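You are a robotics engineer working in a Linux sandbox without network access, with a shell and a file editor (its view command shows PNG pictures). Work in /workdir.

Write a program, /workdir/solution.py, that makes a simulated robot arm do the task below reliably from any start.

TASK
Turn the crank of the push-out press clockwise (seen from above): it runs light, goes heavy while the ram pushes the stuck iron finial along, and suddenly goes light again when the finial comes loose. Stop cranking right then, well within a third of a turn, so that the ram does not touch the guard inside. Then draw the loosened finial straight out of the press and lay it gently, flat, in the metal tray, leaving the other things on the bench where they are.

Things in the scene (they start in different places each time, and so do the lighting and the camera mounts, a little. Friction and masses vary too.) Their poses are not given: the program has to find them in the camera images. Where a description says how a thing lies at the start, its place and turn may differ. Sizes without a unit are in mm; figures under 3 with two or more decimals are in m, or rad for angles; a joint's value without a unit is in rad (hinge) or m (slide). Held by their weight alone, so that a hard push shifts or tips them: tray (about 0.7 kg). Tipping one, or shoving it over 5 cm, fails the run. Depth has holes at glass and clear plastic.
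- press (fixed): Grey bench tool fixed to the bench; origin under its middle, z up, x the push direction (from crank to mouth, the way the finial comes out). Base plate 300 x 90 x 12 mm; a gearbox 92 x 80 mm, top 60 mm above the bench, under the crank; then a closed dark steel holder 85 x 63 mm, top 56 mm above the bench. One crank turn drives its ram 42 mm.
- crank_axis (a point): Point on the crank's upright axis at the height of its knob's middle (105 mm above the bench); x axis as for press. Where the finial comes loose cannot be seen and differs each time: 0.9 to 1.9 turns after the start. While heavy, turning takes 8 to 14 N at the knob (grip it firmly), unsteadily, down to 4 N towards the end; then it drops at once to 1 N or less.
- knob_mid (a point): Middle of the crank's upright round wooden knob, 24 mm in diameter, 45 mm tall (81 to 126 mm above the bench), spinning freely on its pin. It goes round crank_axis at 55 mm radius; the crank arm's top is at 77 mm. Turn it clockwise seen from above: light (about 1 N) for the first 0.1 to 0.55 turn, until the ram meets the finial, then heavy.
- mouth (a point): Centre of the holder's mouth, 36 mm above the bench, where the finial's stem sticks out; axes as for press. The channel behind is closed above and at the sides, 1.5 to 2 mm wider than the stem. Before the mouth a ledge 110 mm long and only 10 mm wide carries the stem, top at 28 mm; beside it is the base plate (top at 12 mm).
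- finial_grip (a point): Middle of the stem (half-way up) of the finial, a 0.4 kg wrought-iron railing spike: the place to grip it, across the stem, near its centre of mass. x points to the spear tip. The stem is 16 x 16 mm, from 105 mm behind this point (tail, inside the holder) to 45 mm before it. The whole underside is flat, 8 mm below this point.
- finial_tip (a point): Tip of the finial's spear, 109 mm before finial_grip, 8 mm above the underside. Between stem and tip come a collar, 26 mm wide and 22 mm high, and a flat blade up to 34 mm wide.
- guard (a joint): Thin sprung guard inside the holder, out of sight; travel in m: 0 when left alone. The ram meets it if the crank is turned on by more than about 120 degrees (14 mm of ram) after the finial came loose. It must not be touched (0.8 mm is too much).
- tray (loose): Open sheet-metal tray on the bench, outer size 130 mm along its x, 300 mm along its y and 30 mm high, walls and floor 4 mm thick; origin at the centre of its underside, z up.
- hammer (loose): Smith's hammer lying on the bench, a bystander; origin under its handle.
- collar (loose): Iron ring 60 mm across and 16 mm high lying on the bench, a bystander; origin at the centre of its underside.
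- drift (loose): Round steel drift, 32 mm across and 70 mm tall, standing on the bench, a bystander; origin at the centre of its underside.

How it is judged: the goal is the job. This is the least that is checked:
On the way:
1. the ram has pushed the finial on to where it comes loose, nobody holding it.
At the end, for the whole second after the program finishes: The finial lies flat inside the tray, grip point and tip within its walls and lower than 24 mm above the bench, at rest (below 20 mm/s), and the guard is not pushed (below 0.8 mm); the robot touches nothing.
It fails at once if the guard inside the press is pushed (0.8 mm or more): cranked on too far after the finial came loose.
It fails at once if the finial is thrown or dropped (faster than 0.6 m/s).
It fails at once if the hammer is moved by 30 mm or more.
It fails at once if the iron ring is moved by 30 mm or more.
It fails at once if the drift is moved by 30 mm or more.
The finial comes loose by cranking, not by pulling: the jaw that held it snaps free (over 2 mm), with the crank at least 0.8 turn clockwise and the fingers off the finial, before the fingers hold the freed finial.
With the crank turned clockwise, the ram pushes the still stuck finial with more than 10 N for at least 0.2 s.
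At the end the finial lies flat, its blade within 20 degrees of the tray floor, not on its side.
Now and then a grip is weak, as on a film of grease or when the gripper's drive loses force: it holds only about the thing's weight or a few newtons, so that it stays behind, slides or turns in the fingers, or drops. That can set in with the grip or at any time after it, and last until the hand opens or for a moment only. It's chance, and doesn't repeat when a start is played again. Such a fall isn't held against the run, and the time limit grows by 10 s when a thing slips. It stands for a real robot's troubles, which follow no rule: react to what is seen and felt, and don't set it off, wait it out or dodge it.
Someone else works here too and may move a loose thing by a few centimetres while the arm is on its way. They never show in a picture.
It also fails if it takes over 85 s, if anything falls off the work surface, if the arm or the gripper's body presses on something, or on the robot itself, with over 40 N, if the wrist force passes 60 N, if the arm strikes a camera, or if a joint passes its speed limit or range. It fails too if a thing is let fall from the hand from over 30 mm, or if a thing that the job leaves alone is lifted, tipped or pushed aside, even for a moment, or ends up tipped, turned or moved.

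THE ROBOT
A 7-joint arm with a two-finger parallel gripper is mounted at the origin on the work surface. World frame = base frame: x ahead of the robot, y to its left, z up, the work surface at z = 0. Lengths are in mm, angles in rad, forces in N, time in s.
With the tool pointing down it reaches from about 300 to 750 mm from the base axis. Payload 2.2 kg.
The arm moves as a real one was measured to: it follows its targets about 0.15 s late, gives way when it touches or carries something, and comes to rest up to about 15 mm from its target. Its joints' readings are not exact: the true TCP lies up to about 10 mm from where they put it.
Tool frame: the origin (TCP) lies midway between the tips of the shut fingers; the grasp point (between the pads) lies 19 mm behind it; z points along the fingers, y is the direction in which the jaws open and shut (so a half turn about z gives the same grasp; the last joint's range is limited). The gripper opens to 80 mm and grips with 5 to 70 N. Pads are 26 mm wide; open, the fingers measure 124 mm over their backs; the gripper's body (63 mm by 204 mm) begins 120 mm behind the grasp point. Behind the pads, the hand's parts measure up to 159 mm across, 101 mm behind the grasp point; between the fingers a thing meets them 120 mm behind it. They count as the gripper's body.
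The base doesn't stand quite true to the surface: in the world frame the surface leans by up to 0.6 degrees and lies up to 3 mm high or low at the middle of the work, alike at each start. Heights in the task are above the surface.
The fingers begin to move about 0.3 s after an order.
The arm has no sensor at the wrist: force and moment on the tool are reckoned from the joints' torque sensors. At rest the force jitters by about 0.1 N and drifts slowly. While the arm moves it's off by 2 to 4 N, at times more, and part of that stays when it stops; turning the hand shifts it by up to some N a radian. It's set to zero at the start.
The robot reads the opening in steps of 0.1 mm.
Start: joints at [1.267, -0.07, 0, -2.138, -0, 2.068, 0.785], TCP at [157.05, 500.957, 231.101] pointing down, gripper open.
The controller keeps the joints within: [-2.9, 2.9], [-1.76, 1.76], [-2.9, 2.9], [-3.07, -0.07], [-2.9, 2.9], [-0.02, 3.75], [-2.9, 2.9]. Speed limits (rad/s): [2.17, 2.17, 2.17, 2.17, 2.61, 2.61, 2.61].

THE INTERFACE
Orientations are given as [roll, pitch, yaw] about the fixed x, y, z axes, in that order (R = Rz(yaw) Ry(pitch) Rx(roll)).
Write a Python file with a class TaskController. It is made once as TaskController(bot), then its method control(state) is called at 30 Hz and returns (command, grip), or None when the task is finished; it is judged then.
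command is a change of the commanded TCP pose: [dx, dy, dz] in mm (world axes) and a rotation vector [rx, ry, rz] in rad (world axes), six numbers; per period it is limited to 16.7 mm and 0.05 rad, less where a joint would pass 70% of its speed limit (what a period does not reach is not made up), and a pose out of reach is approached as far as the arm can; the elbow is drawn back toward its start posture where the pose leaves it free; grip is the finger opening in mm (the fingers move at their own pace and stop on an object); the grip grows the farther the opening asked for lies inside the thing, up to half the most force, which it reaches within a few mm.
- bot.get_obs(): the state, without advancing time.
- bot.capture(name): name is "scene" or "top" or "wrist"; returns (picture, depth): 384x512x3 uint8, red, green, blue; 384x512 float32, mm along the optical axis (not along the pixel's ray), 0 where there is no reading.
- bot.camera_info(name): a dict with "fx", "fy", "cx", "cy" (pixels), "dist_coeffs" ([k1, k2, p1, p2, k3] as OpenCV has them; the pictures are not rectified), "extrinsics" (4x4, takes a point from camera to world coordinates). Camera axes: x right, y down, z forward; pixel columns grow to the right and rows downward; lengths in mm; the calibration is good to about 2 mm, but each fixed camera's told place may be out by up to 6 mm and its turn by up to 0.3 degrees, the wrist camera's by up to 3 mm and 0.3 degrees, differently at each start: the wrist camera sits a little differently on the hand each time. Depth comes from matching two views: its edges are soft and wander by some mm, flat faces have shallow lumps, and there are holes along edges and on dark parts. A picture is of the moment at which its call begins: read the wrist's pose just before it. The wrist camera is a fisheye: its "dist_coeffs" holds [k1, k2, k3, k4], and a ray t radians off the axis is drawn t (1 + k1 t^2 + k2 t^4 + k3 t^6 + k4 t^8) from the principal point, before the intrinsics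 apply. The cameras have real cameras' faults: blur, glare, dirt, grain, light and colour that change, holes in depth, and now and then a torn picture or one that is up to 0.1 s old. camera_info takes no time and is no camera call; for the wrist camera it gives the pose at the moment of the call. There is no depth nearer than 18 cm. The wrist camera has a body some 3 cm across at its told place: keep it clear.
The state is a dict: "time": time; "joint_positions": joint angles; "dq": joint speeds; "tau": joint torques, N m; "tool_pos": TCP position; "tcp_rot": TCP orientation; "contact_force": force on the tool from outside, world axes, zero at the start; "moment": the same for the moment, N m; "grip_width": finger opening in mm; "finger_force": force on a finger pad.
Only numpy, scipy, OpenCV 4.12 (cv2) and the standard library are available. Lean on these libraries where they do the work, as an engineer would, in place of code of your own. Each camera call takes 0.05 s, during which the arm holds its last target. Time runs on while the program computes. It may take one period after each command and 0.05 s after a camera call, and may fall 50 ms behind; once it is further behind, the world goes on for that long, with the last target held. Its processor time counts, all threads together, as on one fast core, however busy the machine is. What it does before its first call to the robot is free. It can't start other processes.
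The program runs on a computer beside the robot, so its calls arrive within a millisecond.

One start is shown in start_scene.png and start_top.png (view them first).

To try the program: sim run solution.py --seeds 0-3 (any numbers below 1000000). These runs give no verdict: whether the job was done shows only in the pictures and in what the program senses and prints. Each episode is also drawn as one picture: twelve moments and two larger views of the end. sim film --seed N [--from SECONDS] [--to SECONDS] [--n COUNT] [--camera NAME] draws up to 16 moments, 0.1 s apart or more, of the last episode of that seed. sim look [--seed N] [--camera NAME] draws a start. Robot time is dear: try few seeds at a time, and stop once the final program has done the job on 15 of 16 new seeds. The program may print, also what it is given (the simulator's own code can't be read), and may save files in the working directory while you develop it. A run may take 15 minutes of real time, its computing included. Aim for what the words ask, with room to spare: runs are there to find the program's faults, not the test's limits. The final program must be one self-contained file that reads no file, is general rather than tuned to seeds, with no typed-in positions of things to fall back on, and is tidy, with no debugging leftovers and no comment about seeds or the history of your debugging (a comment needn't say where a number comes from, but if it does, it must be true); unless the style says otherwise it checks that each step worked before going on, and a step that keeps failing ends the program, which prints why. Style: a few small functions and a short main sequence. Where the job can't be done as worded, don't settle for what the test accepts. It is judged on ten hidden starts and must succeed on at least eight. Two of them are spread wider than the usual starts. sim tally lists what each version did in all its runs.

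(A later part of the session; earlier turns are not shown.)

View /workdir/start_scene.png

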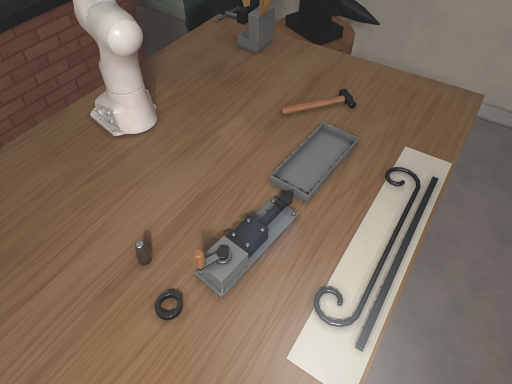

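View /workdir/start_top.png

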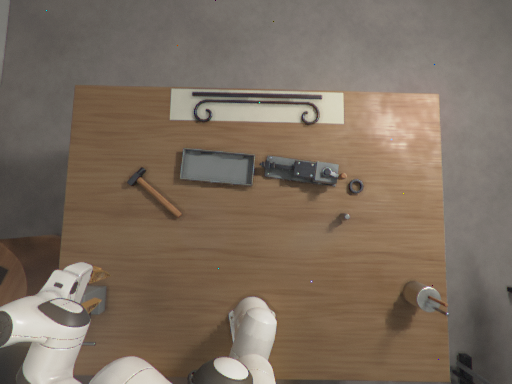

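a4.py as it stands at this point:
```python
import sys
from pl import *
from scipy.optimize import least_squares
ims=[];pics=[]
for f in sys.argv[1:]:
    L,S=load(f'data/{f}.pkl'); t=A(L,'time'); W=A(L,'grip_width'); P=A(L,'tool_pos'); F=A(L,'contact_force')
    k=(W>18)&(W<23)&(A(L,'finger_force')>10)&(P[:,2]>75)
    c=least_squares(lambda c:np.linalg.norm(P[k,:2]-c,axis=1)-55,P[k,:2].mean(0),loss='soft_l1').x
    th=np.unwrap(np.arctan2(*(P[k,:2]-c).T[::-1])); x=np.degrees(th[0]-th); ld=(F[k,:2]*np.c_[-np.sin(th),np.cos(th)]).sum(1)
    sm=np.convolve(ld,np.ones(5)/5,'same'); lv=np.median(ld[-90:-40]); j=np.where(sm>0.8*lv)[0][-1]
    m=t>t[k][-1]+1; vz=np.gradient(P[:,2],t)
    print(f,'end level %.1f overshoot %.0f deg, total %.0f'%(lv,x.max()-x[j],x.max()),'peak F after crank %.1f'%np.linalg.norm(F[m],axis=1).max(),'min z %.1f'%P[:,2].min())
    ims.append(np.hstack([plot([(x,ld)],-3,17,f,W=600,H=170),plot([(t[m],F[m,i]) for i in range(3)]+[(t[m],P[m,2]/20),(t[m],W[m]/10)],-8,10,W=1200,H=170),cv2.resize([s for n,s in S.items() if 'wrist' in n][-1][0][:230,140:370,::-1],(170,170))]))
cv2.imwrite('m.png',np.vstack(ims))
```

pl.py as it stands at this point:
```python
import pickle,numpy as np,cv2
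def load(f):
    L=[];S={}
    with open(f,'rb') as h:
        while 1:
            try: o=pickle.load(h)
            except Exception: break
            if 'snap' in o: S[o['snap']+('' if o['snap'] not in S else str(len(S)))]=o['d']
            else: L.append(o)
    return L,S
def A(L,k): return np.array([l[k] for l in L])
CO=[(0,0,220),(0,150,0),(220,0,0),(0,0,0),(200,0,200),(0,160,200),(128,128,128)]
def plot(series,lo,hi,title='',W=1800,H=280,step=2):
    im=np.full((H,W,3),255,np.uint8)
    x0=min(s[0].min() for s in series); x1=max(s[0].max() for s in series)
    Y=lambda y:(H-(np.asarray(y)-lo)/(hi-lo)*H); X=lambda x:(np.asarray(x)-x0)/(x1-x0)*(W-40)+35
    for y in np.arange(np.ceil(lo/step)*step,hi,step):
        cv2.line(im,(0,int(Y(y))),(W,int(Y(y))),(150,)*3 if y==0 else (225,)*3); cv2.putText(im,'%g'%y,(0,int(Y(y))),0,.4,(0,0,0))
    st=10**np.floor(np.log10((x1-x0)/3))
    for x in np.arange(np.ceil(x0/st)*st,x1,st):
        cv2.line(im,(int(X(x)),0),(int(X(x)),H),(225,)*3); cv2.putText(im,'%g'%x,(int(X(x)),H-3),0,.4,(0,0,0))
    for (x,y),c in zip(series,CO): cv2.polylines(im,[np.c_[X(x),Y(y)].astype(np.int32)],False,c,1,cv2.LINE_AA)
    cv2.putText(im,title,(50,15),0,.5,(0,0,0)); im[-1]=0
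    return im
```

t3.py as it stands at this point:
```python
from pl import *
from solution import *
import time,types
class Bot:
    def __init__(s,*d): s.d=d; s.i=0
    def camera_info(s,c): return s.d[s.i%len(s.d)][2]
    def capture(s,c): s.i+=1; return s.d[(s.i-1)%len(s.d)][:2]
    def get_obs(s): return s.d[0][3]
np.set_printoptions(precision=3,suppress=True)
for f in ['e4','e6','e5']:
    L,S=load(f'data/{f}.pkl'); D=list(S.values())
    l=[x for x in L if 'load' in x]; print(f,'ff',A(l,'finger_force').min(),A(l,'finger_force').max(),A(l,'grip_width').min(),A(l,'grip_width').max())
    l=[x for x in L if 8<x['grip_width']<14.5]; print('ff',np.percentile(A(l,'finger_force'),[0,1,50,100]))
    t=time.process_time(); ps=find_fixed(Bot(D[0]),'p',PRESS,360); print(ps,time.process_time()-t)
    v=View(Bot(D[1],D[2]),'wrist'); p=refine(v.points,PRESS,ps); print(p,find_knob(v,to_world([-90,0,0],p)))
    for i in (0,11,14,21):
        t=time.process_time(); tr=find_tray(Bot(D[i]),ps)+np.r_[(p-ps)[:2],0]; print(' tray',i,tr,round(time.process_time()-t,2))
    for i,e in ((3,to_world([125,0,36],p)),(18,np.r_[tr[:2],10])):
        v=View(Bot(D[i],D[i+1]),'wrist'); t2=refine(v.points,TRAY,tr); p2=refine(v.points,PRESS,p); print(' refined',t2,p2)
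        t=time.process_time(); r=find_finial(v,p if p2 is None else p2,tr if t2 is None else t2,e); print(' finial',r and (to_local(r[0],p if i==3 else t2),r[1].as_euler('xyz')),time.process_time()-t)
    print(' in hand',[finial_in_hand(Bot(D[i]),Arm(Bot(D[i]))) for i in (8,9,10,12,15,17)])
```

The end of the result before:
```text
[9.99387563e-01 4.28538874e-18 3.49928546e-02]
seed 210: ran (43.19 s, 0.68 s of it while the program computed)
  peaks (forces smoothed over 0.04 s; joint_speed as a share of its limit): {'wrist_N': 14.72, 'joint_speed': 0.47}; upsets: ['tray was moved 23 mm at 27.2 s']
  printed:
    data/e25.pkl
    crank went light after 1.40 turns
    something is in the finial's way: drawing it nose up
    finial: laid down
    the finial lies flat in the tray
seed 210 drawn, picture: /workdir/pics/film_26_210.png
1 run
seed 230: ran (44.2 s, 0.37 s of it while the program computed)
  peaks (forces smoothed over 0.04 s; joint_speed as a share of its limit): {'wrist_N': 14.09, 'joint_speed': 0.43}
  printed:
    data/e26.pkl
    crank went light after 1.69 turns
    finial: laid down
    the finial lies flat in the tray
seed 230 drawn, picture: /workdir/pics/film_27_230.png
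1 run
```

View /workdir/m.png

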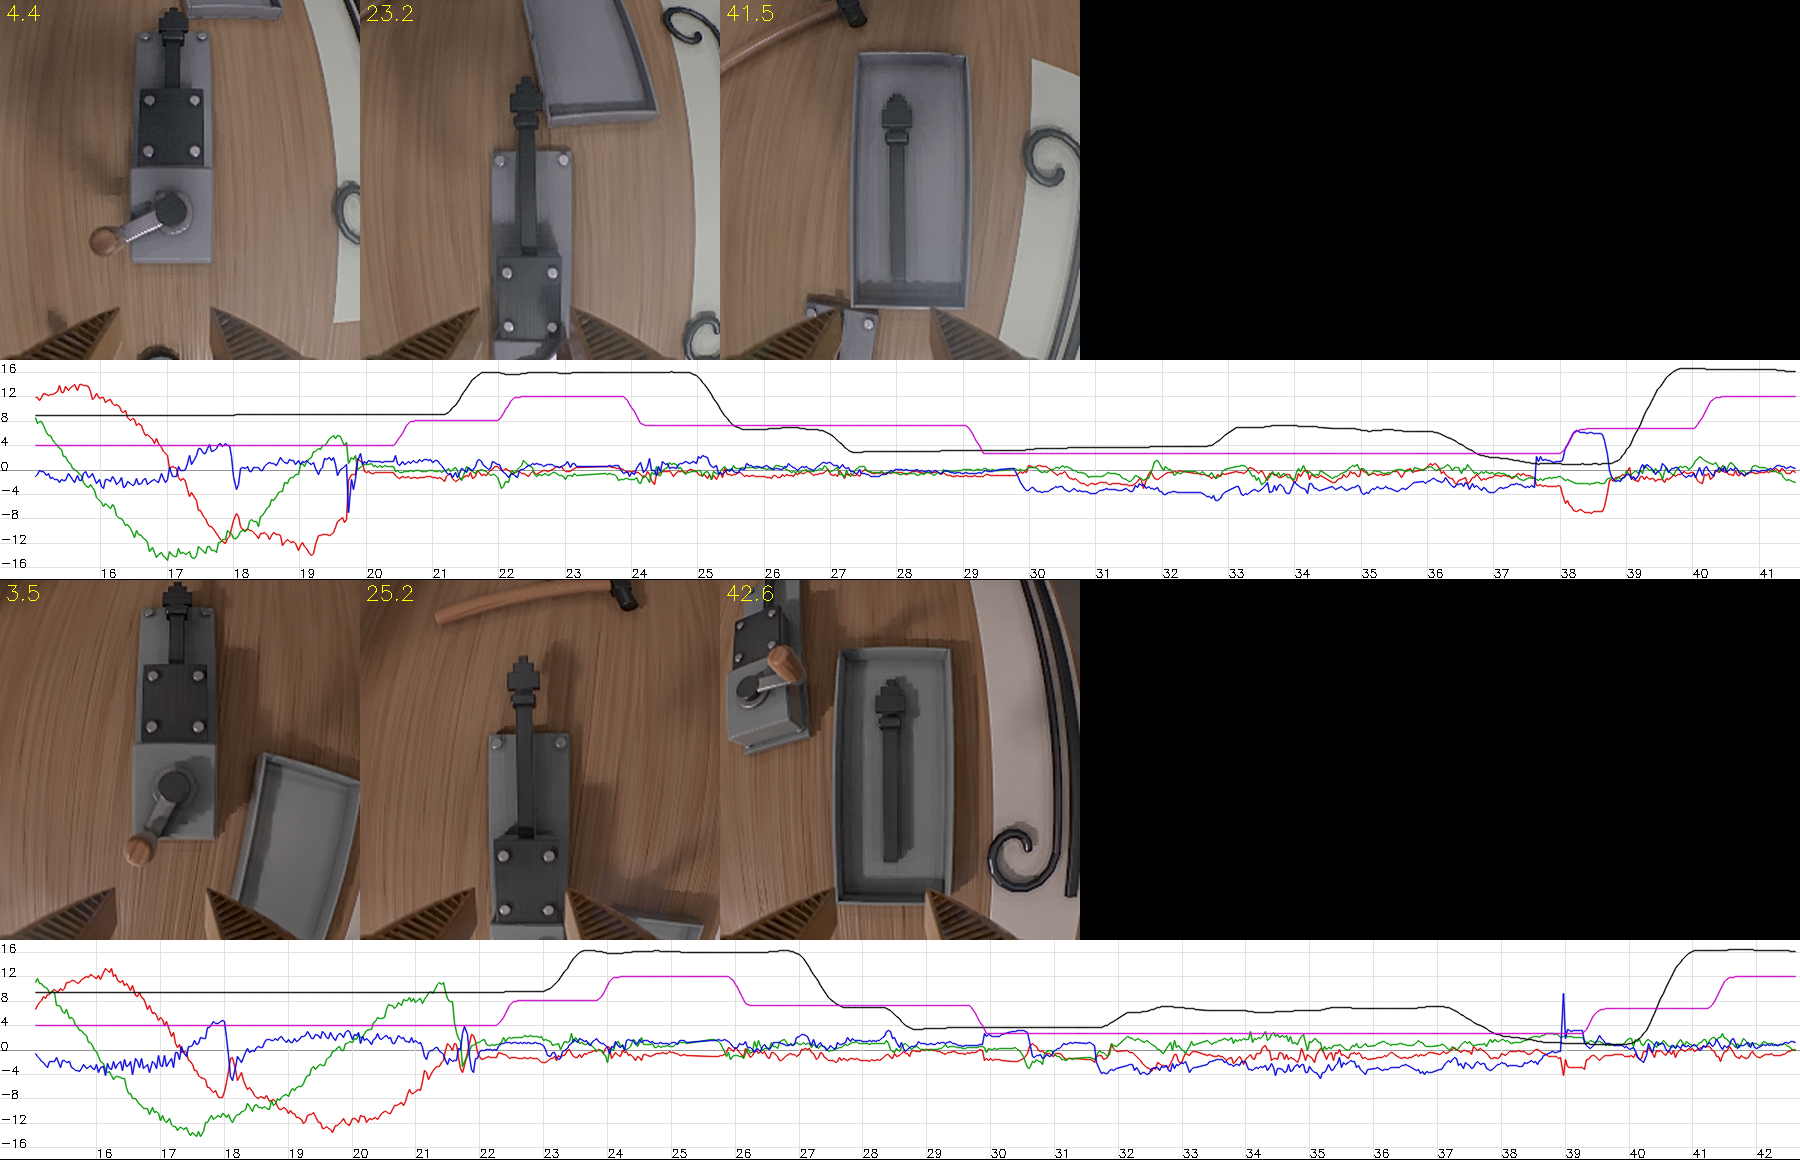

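```bash
cd /workdir; md5sum solution.py; sim run solution.py --seeds 5000-5007 | tee f1.txt | grep -v drawn; sim run dev.py --seeds 5008-5015 | tee f2.txt | grep -v drawn
```

```text
ff687e1f4d168f2835594fa006ba1778  solution.py
seed 5000: ran (44.32 s, 0.58 s of it while the program computed)
  peaks (forces smoothed over 0.04 s; joint_speed as a share of its limit): {'wrist_N': 16.43, 'joint_speed': 0.44}; upsets: ['tray was moved 32 mm at 10.9 s']
  printed:
    crank went light after 1.56 turns
    finial: laid down
    the finial lies flat in the tray
seed 5001: ran (44.19 s, 0.82 s of it while the program computed)
  peaks (forces smoothed over 0.04 s; joint_speed as a share of its limit): {'wrist_N': 14.56, 'joint_speed': 0.45}
  printed:
    crank went light after 1.72 turns
    finial: laid down
    the finial lies flat in the tray
seed 5002: ran (41.83 s, 0.65 s of it while the program computed)
  peaks (forces smoothed over 0.04 s; joint_speed as a share of its limit): {'wrist_N': 15.39, 'joint_speed': 0.41}; upsets: ['tray was moved 31 mm at 26.4 s']
  printed:
    crank went light after 1.66 turns
    finial: laid down
    the finial lies flat in the tray
seed 5003: ran (42.64 s, 0.74 s of it while the program computed)
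  peaks (forces smoothed over 0.04 s; joint_speed as a share of its limit): {'wrist_N': 13.92, 'joint_speed': 0.4}; upsets: ['tray was moved 25 mm at 11.4 s']
  printed:
    crank went light after 1.39 turns
    finial: laid down
    the finial lies flat in the tray
seed 5004: ran (43.28 s, 0.62 s of it while the program computed)
  peaks (forces smoothed over 0.04 s; joint_speed as a share of its limit): {'wrist_N': 24.34, 'joint_speed': 0.44}
  printed:
    crank went light after 1.44 turns
    finial: laid down
    the finial lies flat in the tray
seed 5005: ran (44.43 s, 0.63 s of it while the program computed)
  peaks (forces smoothed over 0.04 s; joint_speed as a share of its limit): {'wrist_N': 15.07, 'joint_speed': 0.42}
  printed:
    crank went light after 1.76 turns
    finial: laid down
    the finial lies flat in the tray
seed 5006: ran (41.67 s, 0.78 s of it while the program computed)
  peaks (forces smoothed over 0.04 s; joint_speed as a share of its limit): {'wrist_N': 14.38, 'joint_speed': 0.41}
  printed:
    crank went light after 1.12 turns
    finial: laid down
    the finial lies flat in the tray
seed 5007: ran (42.27 s, 0.95 s of it while the program computed)
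  peaks (forces smoothed over 0.04 s; joint_speed as a share of its limit): {'wrist_N': 16.62, 'joint_speed': 0.4}
  printed:
    crank went light after 1.67 turns
    finial: laid down
    the finial lies flat in the tray
8 run
seed 5008: ran (44.6 s, 0.73 s of it while the program computed)
  peaks (forces smoothed over 0.04 s; joint_speed as a share of its limit): {'wrist_N': 17.03, 'joint_speed': 0.4}
  printed:
    data/e28.pkl
    crank went light after 1.74 turns
    finial: laid down
    the finial lies flat in the tray
seed 5009: ran (44.26 s, 0.91 s of it while the program computed)
  peaks (forces smoothed over 0.04 s; joint_speed as a share of its limit): {'wrist_N': 17.58, 'joint_speed': 0.44}; upsets: ['tray was moved 29 mm at 11.2 s']
  printed:
    data/e30.pkl
    crank went light after 1.31 turns
    finial: laid down
    the finial lies flat in the tray
seed 5010: ran (40.03 s, 0.73 s of it while the program computed)
  peaks (forces smoothed over 0.04 s; joint_speed as a share of its limit): {'wrist_N': 12.54, 'joint_speed': 0.46}; upsets: ['tray was moved 34 mm at 23.6 s']
  printed:
    data/e29.pkl
    crank went light after 1.07 turns
    finial: laid down
    the finial lies flat in the tray
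seed 5011: ran (44.41 s, 0.89 s of it while the program computed)
  peaks (forces smoothed over 0.04 s; joint_speed as a share of its limit): {'wrist_N': 15.07, 'joint_speed': 0.37}
  printed:
    data/e27.pkl
    crank went light after 1.82 turns
    finial: laid down
    the finial lies flat in the tray
seed 5012: ran (40.63 s, 0.64 s of it while the program computed)
  peaks (forces smoothed over 0.04 s; joint_speed as a share of its limit): {'wrist_N': 13.05, 'joint_speed': 0.48}
  printed:
    data/e31.pkl
    crank went light after 1.01 turns
    finial: laid down
    the finial lies flat in the tray
seed 5013: ran (40.62 s, 1.07 s of it while the program computed)
  peaks (forces smoothed over 0.04 s; joint_speed as a share of its limit): {'wrist_N': 13.45, 'joint_speed': 0.4}; upsets: ['tray was moved 25 mm at 12.3 s']
  printed:
    data/e32.pkl
    crank went light after 1.16 turns
    finial: laid down
    the finial lies flat in the tray
seed 5014: ran (41.77 s, 0.62 s of it while the program computed)
  peaks (forces smoothed over 0.04 s; joint_speed as a share of its limit): {'wrist_N': 14.78, 'joint_speed': 0.4}
  printed:
    data/e33.pkl
    crank went light after 1.60 turns
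    finial: laid down
    the finial lies flat in the tray
seed 5015: ran (39.49 s, 0.79 s of it while the program computed)
  peaks (forces smoothed over 0.04 s; joint_speed as a share of its limit): {'wrist_N': 14.36, 'joint_speed': 0.47}; upsets: ['tray was moved 31 mm at 22.8 s']
  printed:
    data/e34.pkl
    crank went light after 1.21 turns
    finial: laid down
    the finial lies flat in the tray
8 run
```

```bash
cd /workdir; python3 a4.py e28 e30 e29 e27 e31 e32 e33 e34; python3 - <<'E'
import cv2,numpy as np,re
fs=re.findall(r'picture: (\S+)',open('f1.txt').read()+open('f2.txt').read())
T=[cv2.resize(cv2.imread(f)[675:],(660,248)) for f in fs]; T+=[T[0]*0]*2
cv2.imwrite('m2.png',np.vstack([np.hstack(T[i:i+3]) for i in range(0,18,3)]))
E
sim film --seed 5004 --from 24 --to 43 --n 16
```

View /workdir/m2.png

View /workdir/m.png

```text
e28 end level 12.5 overshoot 27 deg, total 640 peak F after crank 6.8 min z 8.3
e30 end level 12.2 overshoot 39 deg, total 494 peak F after crank 10.6 min z 7.6
e29 end level 11.6 overshoot 27 deg, total 397 peak F after crank 7.0 min z 10.6
e27 end level 10.9 overshoot 27 deg, total 665 peak F after crank 6.0 min z 9.6
e31 end level 11.5 overshoot 28 deg, total 377 peak F after crank 9.3 min z 8.4
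e32 end level 12.3 overshoot 31 deg, total 433 peak F after crank 7.1 min z 9.0
e33 end level 10.3 overshoot 25 deg, total 592 peak F after crank 6.8 min z 10.0
e34 end level 12.7 overshoot 28 deg, total 448 peak F after crank 5.7 min z 9.4
picture: /workdir/pics/part_2_5004.png
```

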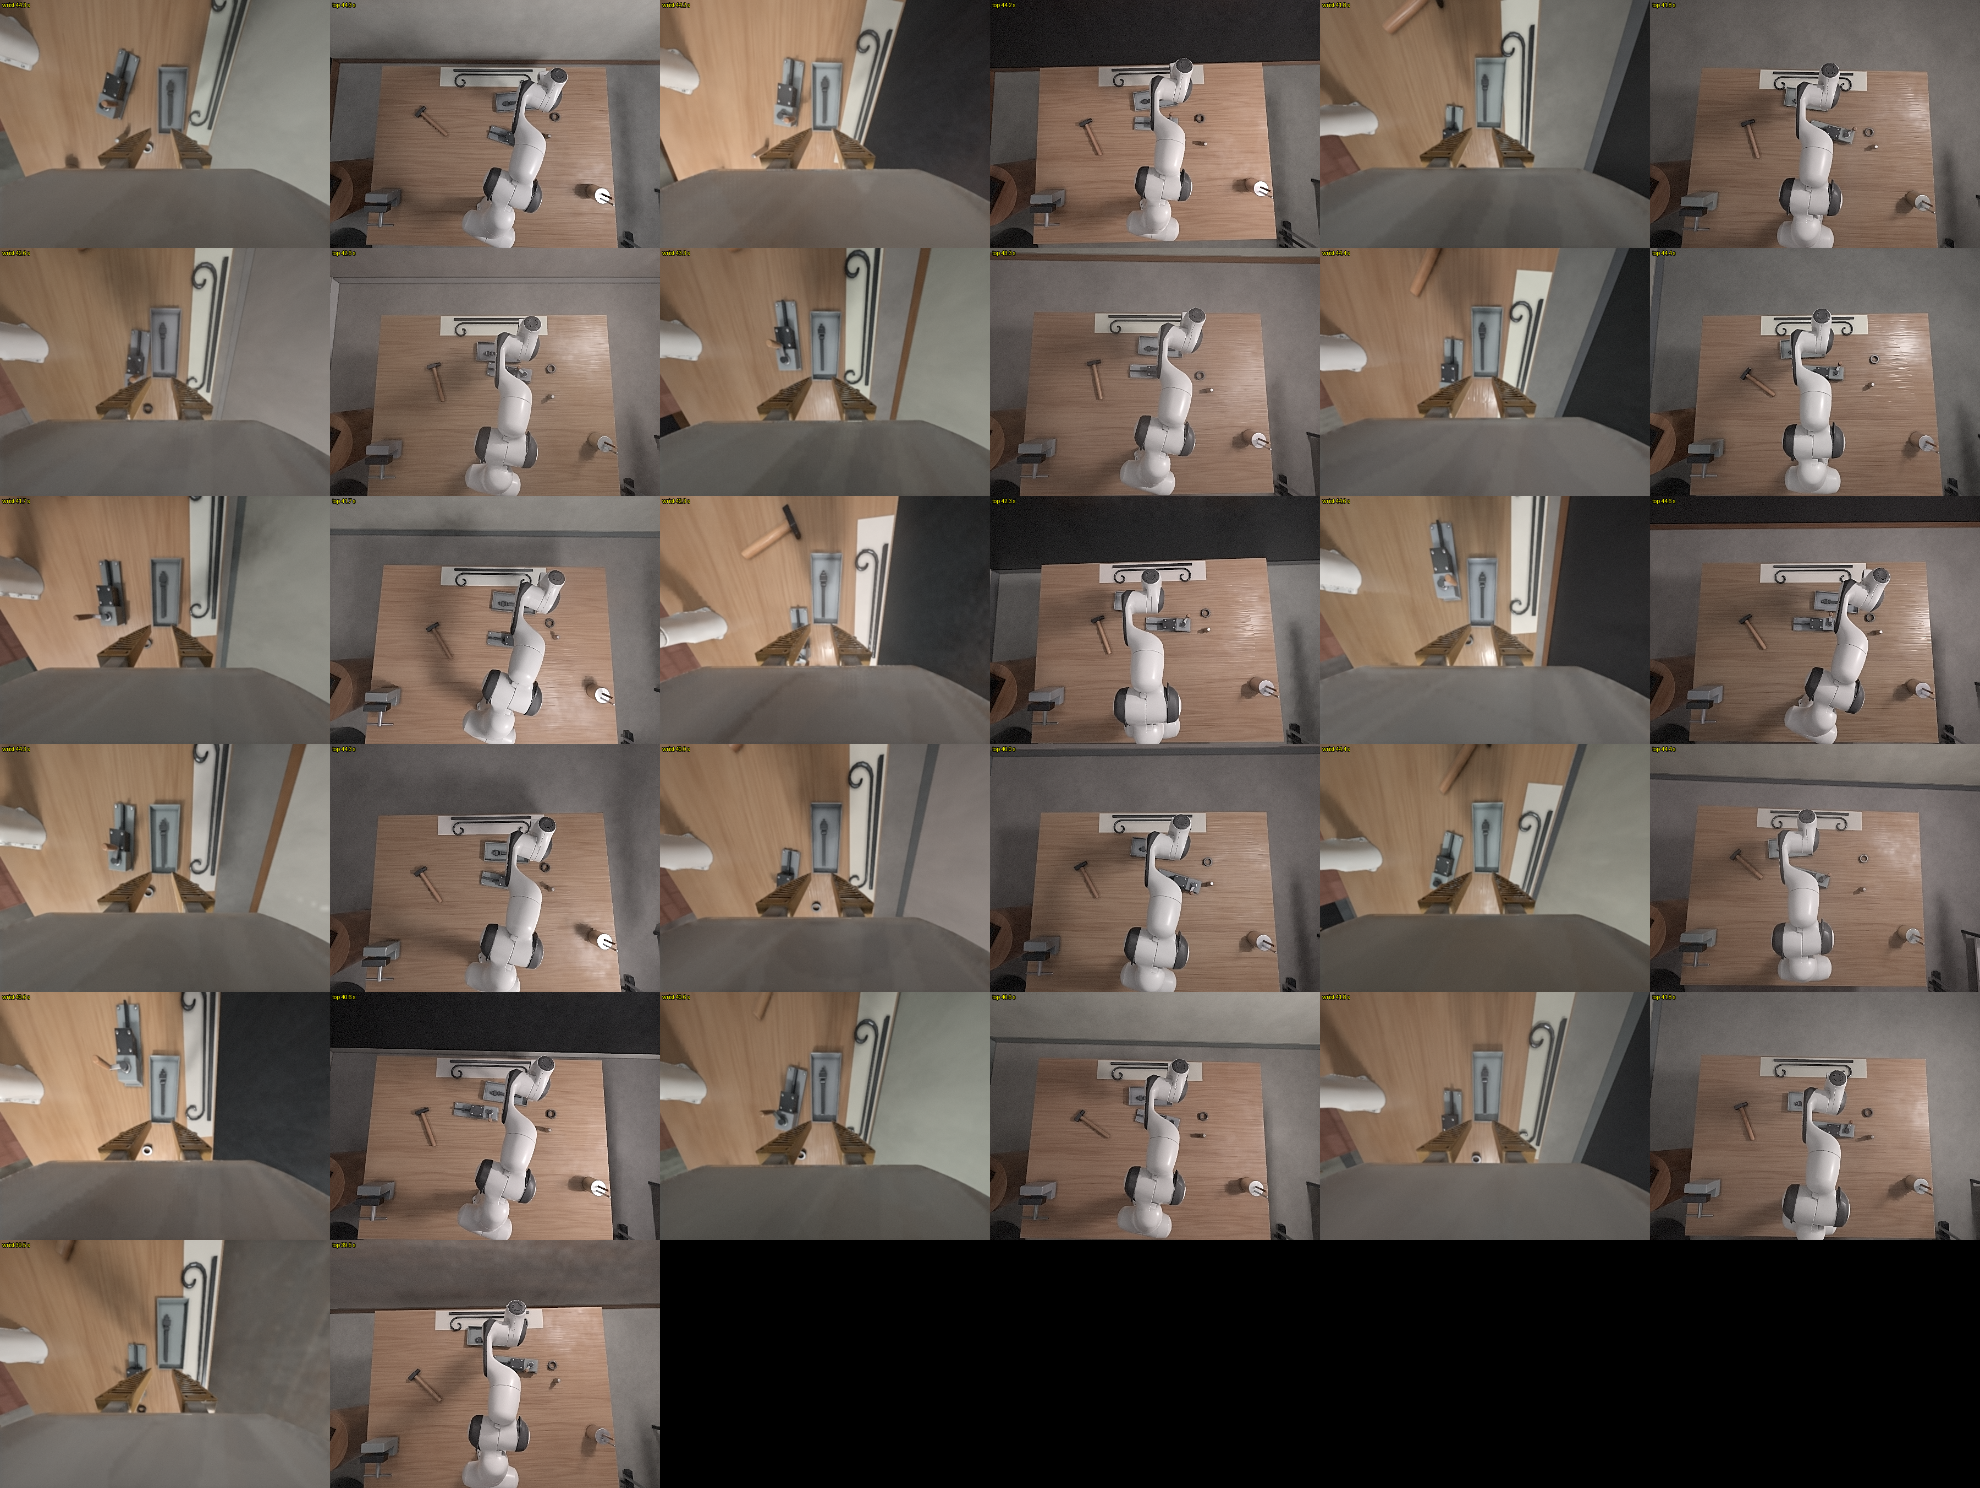

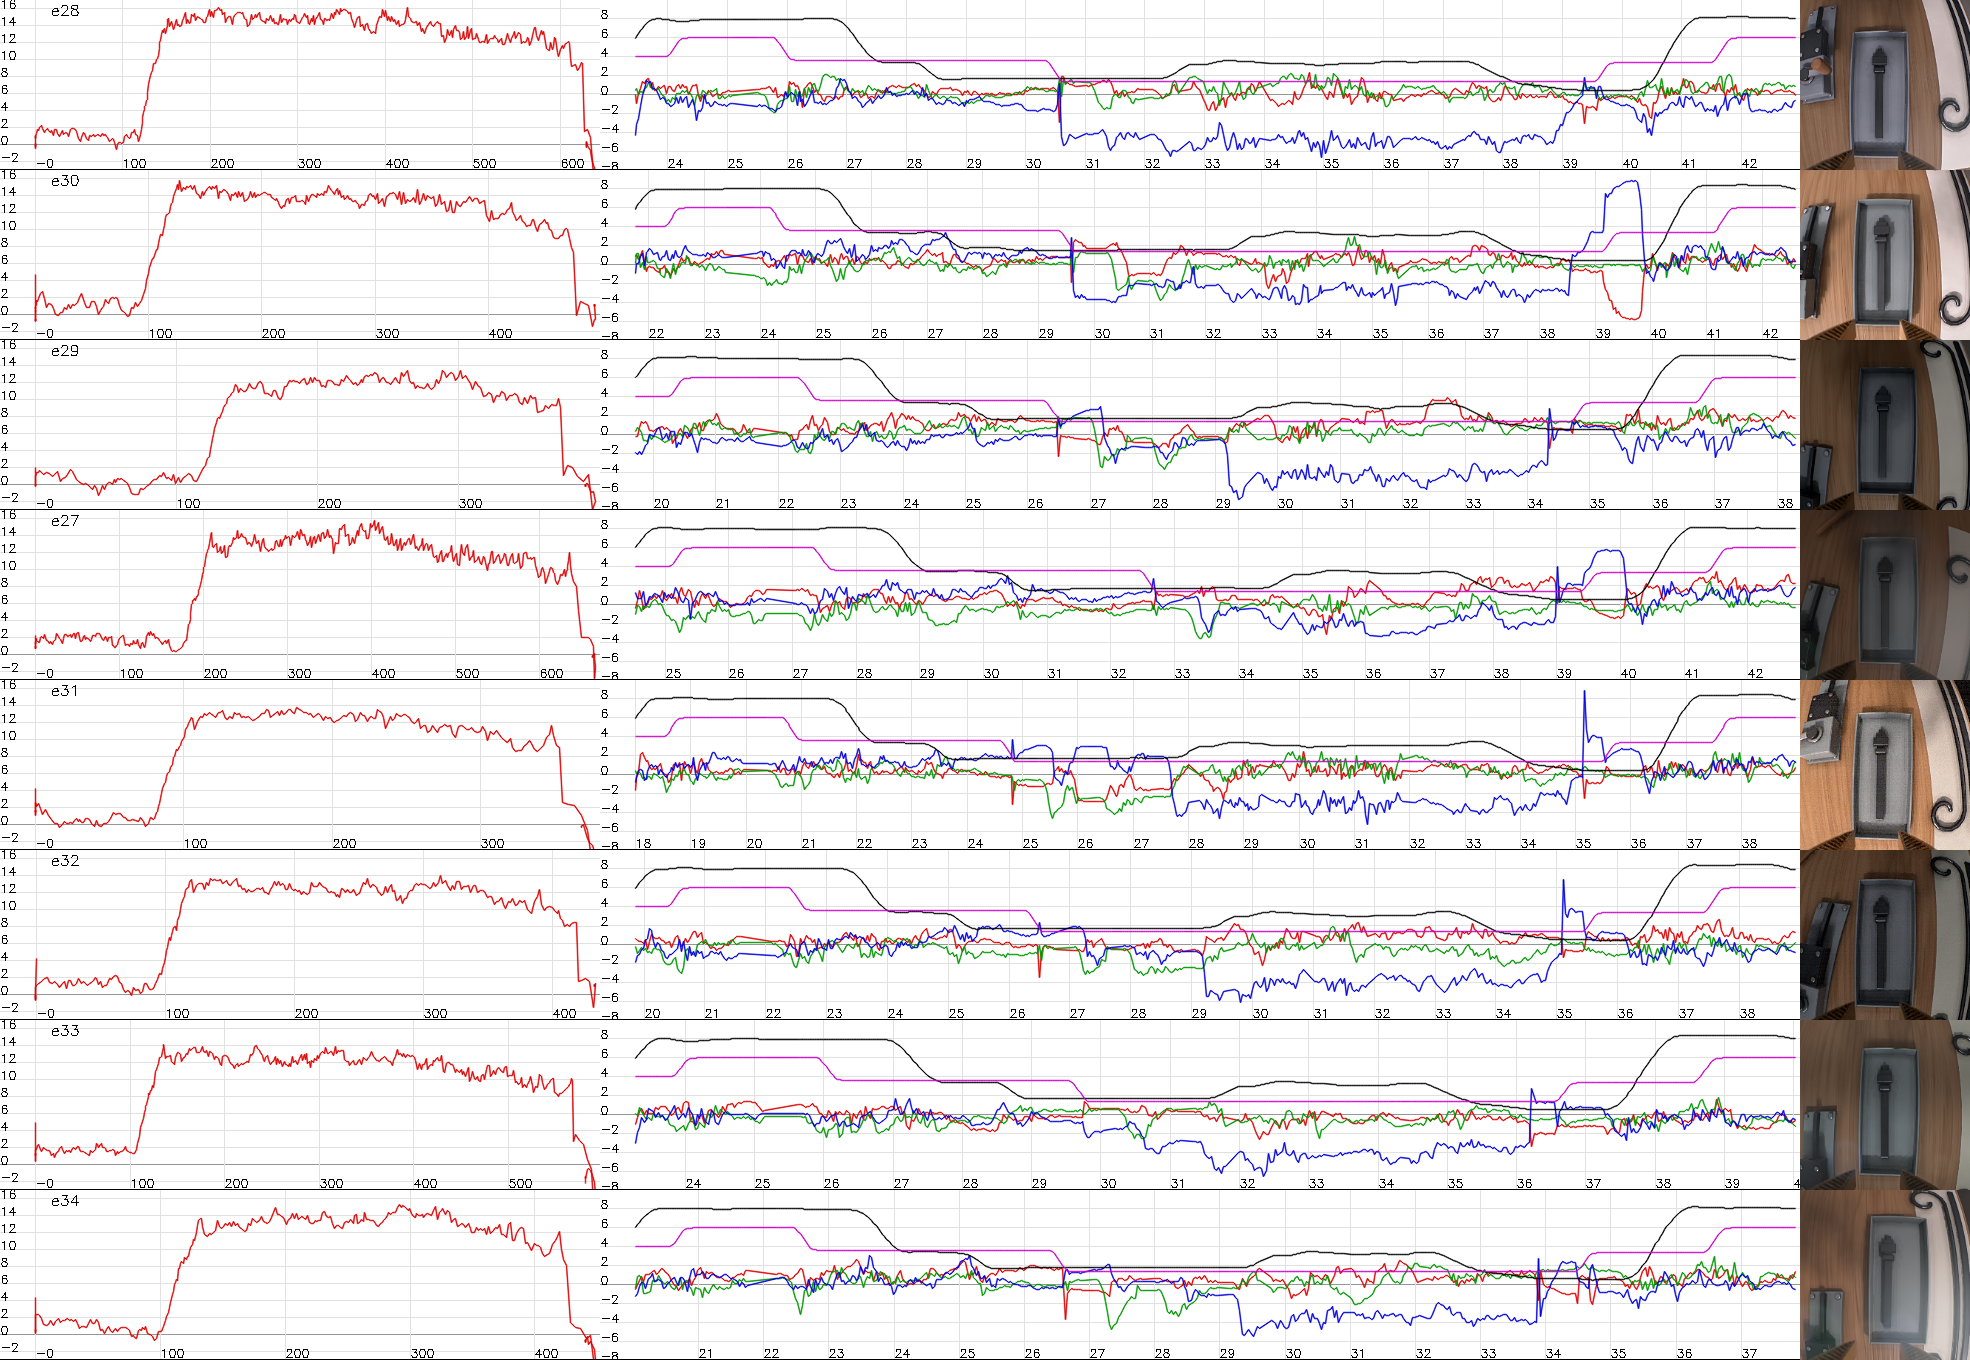

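```bash
cd /workdir; sim run dev.py --seeds 5004 | grep -v drawn; python3 a4.py e35; python3 - <<'E'
from pl import *
L,S=load('data/e35.pkl'); F=np.linalg.norm(A(L,'contact_force'),axis=1); j=F.argmax()
for l in L[j-24:j+24:4]: print(round(l['time'],2),l['tool_pos'].round(1),l['contact_force'].round(1),round(l['grip_width'],1))
E
sim tally | tail -8
```

```text
seed 5004: ran (42.08 s, 0.59 s of it while the program computed)
  peaks (forces smoothed over 0.04 s; joint_speed as a share of its limit): {'wrist_N': 31.69, 'joint_speed': 0.66}
  printed:
    data/e35.pkl
    crank went light after 1.44 turns
    finial: laid down
    the finial lies flat in the tray
1 run
e35 end level 11.5 overshoot 0 deg, total 552 peak F after crank 11.1 min z 31.8
31.3 [539.5  93.7  86.9] [  2.1  -9.9 -22.2] 13.9
31.43 [539.5  90.4  93.4] [  2.5 -11.1 -22.1] 13.9
31.57 [540.   90.   94.3] [  0.5 -10.9 -23.3] 13.9
31.7 [542.9  88.7  96.4] [ -5.4 -10.5 -21. ] 13.7
31.83 [549.7  87.3  98.5] [-12.4 -10.1 -19. ] 14.1
31.97 [561.4  86.1  99.4] [-18.4 -10.3 -18.2] 15.5
32.1 [577.5  84.4  97.8] [-24.1 -11.5 -18.8] 18.6
32.23 [621.   97.2 108.7] [ 0.8  3.6 -4.9] 13.7
32.37 [677.3 108.4 129.5] [2.8 1.5 0.5] 13.7
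32.5 [698.  109.2 124.3] [-0.6  0.  -3.3] 13.7
32.63 [709.1 108.4 115.8] [-1.  1. -5.] 13.7
32.77 [714.2 108.1 115. ] [-1.5  2.5 -4.5] 13.7
version 5, dev.py: 1 runs, on seeds 10; peak wrist force 14 N, highest fall 16 mm, largest shift of a thing to be left alone 0 mm
version 6, dev.py: 2 runs, on seeds 11-12; peak wrist force 17 N, highest fall 42 mm, largest shift of a thing to be left alone 0 mm
version 7, dev.py: 1 runs, on seeds 11; peak wrist force 16 N, highest fall 28 mm, largest shift of a thing to be left alone 0 mm
version 8, dev.py: 1 runs, on seeds 6; peak wrist force 18 N, highest fall 0 mm, largest shift of a thing to be left alone 0 mm
version 9, dev.py: 1 runs, on seeds 3; peak wrist force 14 N, highest fall 29 mm, largest shift of a thing to be left alone 0 mm
version 10, dev.py: 8 runs, on seeds 100-107; peak wrist force 16 N, highest fall 0 mm, largest shift of a thing to be left alone 0 mm
version 11, dev.py: 11 runs, on seeds 210,230,5004,5008-5015; peak wrist force 32 N, highest fall 21 mm, largest shift of a thing to be left alone 0 mm
version 12, solution.py as it stands: 8 runs, on seeds 5000-5007; peak wrist force 24 N, highest fall 0 mm, largest shift of a thing to be left alone 0 mm
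```

```bash
cd /workdir; cat > t7.py <<'E'
exec(open('t3.py').read().split("for f in")[0])
import sys
for f in sys.argv[1:]:
    L,S=load(f'data/{f}.pkl'); N=list(S); D=list(S.values())
    ps=find_fixed(Bot(D[0],D[1]),'p',PRESS,360); p=refine(View(Bot(D[4],D[5]),'wrist').points,PRESS,ps)
    v=View(Bot(D[6],D[7]),'wrist'); p2=refine(v.points,PRESS,p); tr=find_tray(Bot(D[8],D[9]),ps)+np.r_[(p-ps)[:2],0]
    r=find_finial(v,p2,tr,to_world([125,0,36],p))
    Q=to_local(v.points,p); H=Q[(abs(Q[:,2]-56)<3)&(abs(Q[:,1])>14)&(abs(Q[:,1])<28)&(Q[:,0]>0)&(Q[:,0]<70)]
    ih=[(round(D[i][3]['time'],1),to_local(D[i][3]['tool_pos'],p)[0].round(1).item(),finial_in_hand(Bot(*D[i:i+3]),Arm(Bot(D[i]))).item()) for i in range(10,len(D)-3,3) if all('wrist' in n for n in N[i:i+3]) and 8<D[i][3]['grip_width']<16]
    print(f,'p2 in p',to_local(np.r_[p2[:2],0],p)[:2],'mouth seen %.1f'%np.percentile(H[:,0],98),'finial',to_local(r[0],p),r[1].as_euler('xyz',degrees=True).round(0),ih)
    if f=='e35':
        print(ps,p,p2)
        cv2.imwrite('m.png',np.hstack([cv2.resize((255*(D[i][0][20:340,170:330,::-1]/255.)**.7).astype(np.uint8),None,fx=2.4,fy=2.4,interpolation=cv2.INTER_CUBIC) for i in (4,6,10,13,16)]))
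        for l in L:
            if 28<l['time']<31.3 and round(l['time']*30)%5==0: print(round(l['time'],2),to_local(l['tool_pos'],p).round(1),to_local(l['goal'],p).round(1),l['contact_force'].round(1),round(l['grip_width'],1))
E
python3 t7.py e35 e17 e18 e19 e20 e21 e22 e23 e24 e25 e26 e27 e28 e29 e30 e31 e32 e33 e34
```

View /workdir/m.png

```text
e35 p2 in p [ 2.334 -2.206] mouth seen 39.7 finial [124.345   2.533  35.733] [ 0. -0. 89.] [(29.1, 130.8, -46.0), (29.8, 138.1, -1.0), (30.6, 136.4, -40.0), (35.0, -47.4, -4.0)]
[535.034 -23.974   1.54 ] [536.615 -36.268   1.528] [538.92  -34.031   1.527]
28.18 [130.9   2.4  32.3] [131.3   4.4  34.5] [-0.4  0.2 -0.4] 36.0
28.32 [131.    2.9  32.2] [131.3   4.4  34.5] [-0.5  0.4 -0.1] 36.0
28.35 [131.1   2.9  32.2] [131.3   4.4  34.5] [-0.5  0.4  0. ] 36.0
28.65 [131.1   3.   32.2] [131.3   4.4  34.5] [-0.3  0.6 -0.2] 29.9
28.68 [131.1   3.   32.2] [131.3   4.4  34.5] [-0.4  0.5 -0.3] 26.7
28.82 [131.    4.8  32. ] [131.3   4.4  34.5] [ 1.1  0.1 -4.1] 13.9
29.33 [130.9   4.5  32.1] [137.6   4.5  34.5] [ 1.1  1.2 -4.5] 13.9
29.5 [133.7   4.9  32.2] [142.    4.6  34.4] [ 0.4 -1.6 -3.7] 13.9
29.67 [138.1   5.2  32.7] [142.    4.6  34.4] [ 1.1 -1.5 -3.3] 13.9
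30.18 [138.2   4.9  33. ] [142.    4.6  51.8] [-0.6 -1.1 -4.2] 13.9
30.32 [139.9   4.6  36.6] [142.    4.6  67.9] [-1.6 -1.5 -6.7] 13.7
30.35 [140.1   4.5  38.6] [142.    4.6  71.8] [-0.9 -1.3 -7.3] 13.7
30.65 [136.4   3.7  68.5] [142.    4.6  89.5] [  1.3  -3.9 -14.1] 13.7
30.83 [135.1   3.6  73. ] [142.    4.6  90.4] [  1.5  -4.4 -16.4] 13.7
31.0 [135.1   3.7  73. ] [142.    4.6 102.6] [  1.3  -4.  -16.4] 13.7
31.17 [133.7   3.1  77.4] [142.    4.6 116.3] [  1.8  -6.7 -20. ] 13.7
e17 p2 in p [ 1.669 -0.022] mouth seen 39.7 finial [114.731   3.717  35.598] [ 0. -0. 73.] [(26.7, 120.8, -2.0), (27.6, 139.8, -2.0), (28.8, 167.8, -2.0), (29.4, 173.0, -1.0), (30.9, 178.0, -1.0), (33.3, 56.2, -42.0)]
e18 p2 in p [ 1.654 -1.24 ] mouth seen 40.1 finial [120.354   2.326  36.055] [-0. -0. 94.] [(27.9, 126.7, 0.0), (28.7, 139.3, 0.0), (29.8, 168.0, 0.0), (30.5, 170.8, 0.0), (33.5, 219.8, -29.0)]
e19 p2 in p [ 1.49  -0.797] mouth seen 39.4 finial [119.968   4.228  35.704] [ 0. -0. 81.] [(26.7, 126.1, -2.0), (27.5, 138.3, -2.0), (28.7, 169.4, -2.0), (29.3, 175.1, -1.0), (30.7, 179.7, -1.0), (33.1, 39.8, -32.0)]
e20 p2 in p [ 2.135 -1.258] mouth seen 39.9 finial [114.286   3.29   35.726] [-1. -0. 88.] [(26.3, 120.0, -1.0), (27.2, 139.3, -1.0), (28.4, 167.2, -1.0), (29.1, 170.9, -1.0), (30.4, 178.9, -1.0), (32.5, 127.7, -29.0)]
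e21 p2 in p [1.597 0.386] mouth seen 38.7 finial [130.764   4.92   35.856] [-0. -0. 76.] [(31.3, 136.4, -2.0), (32.5, 163.7, -4.0), (33.2, 167.1, -3.0), (35.7, 156.2, -30.0)]
e22 p2 in p [ 1.302 -1.119] mouth seen 39.4 finial [113.422   3.173  35.668] [-0. -0. 86.] [(26.7, 119.8, -1.0), (27.7, 141.1, -1.0), (28.9, 168.4, -1.0), (29.5, 173.0, -1.0), (30.9, 175.8, -1.0), (33.1, 95.5, -29.0)]
e23 p2 in p [ 2.119 -0.728] mouth seen 39.9 finial [109.805   3.7    35.802] [-1. -0. 84.] [(26.7, 115.7, -1.0), (27.8, 139.6, -1.0), (28.9, 168.3, -1.0), (29.6, 171.9, -1.0), (31.1, 182.9, -1.0), (33.6, 26.6, -28.0)]
e24 p2 in p [ 1.331 -2.413] mouth seen 40.0 finial [131.301   1.67   35.777] [-1. -0. 92.] [(29.8, 136.6, 0.0), (31.0, 166.0, 0.0), (31.6, 167.8, 0.0), (33.1, 177.3, -1.0), (35.6, 1.5, -39.0)]
Traceback (most recent call last):
  File "/workdir/t7.py", line 10, in <module>
    print(f,'p2 in p',to_local(np.r_[p2[:2],0],p)[:2],'mouth seen %.1f'%np.percentile(H[:,0],98),'finial',to_local(r[0],p),r[1].as_euler('xyz',degrees=True).round(0),ih)
                                                                                                                   ~^^^
TypeError: 'NoneType' object is not subscriptable
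```

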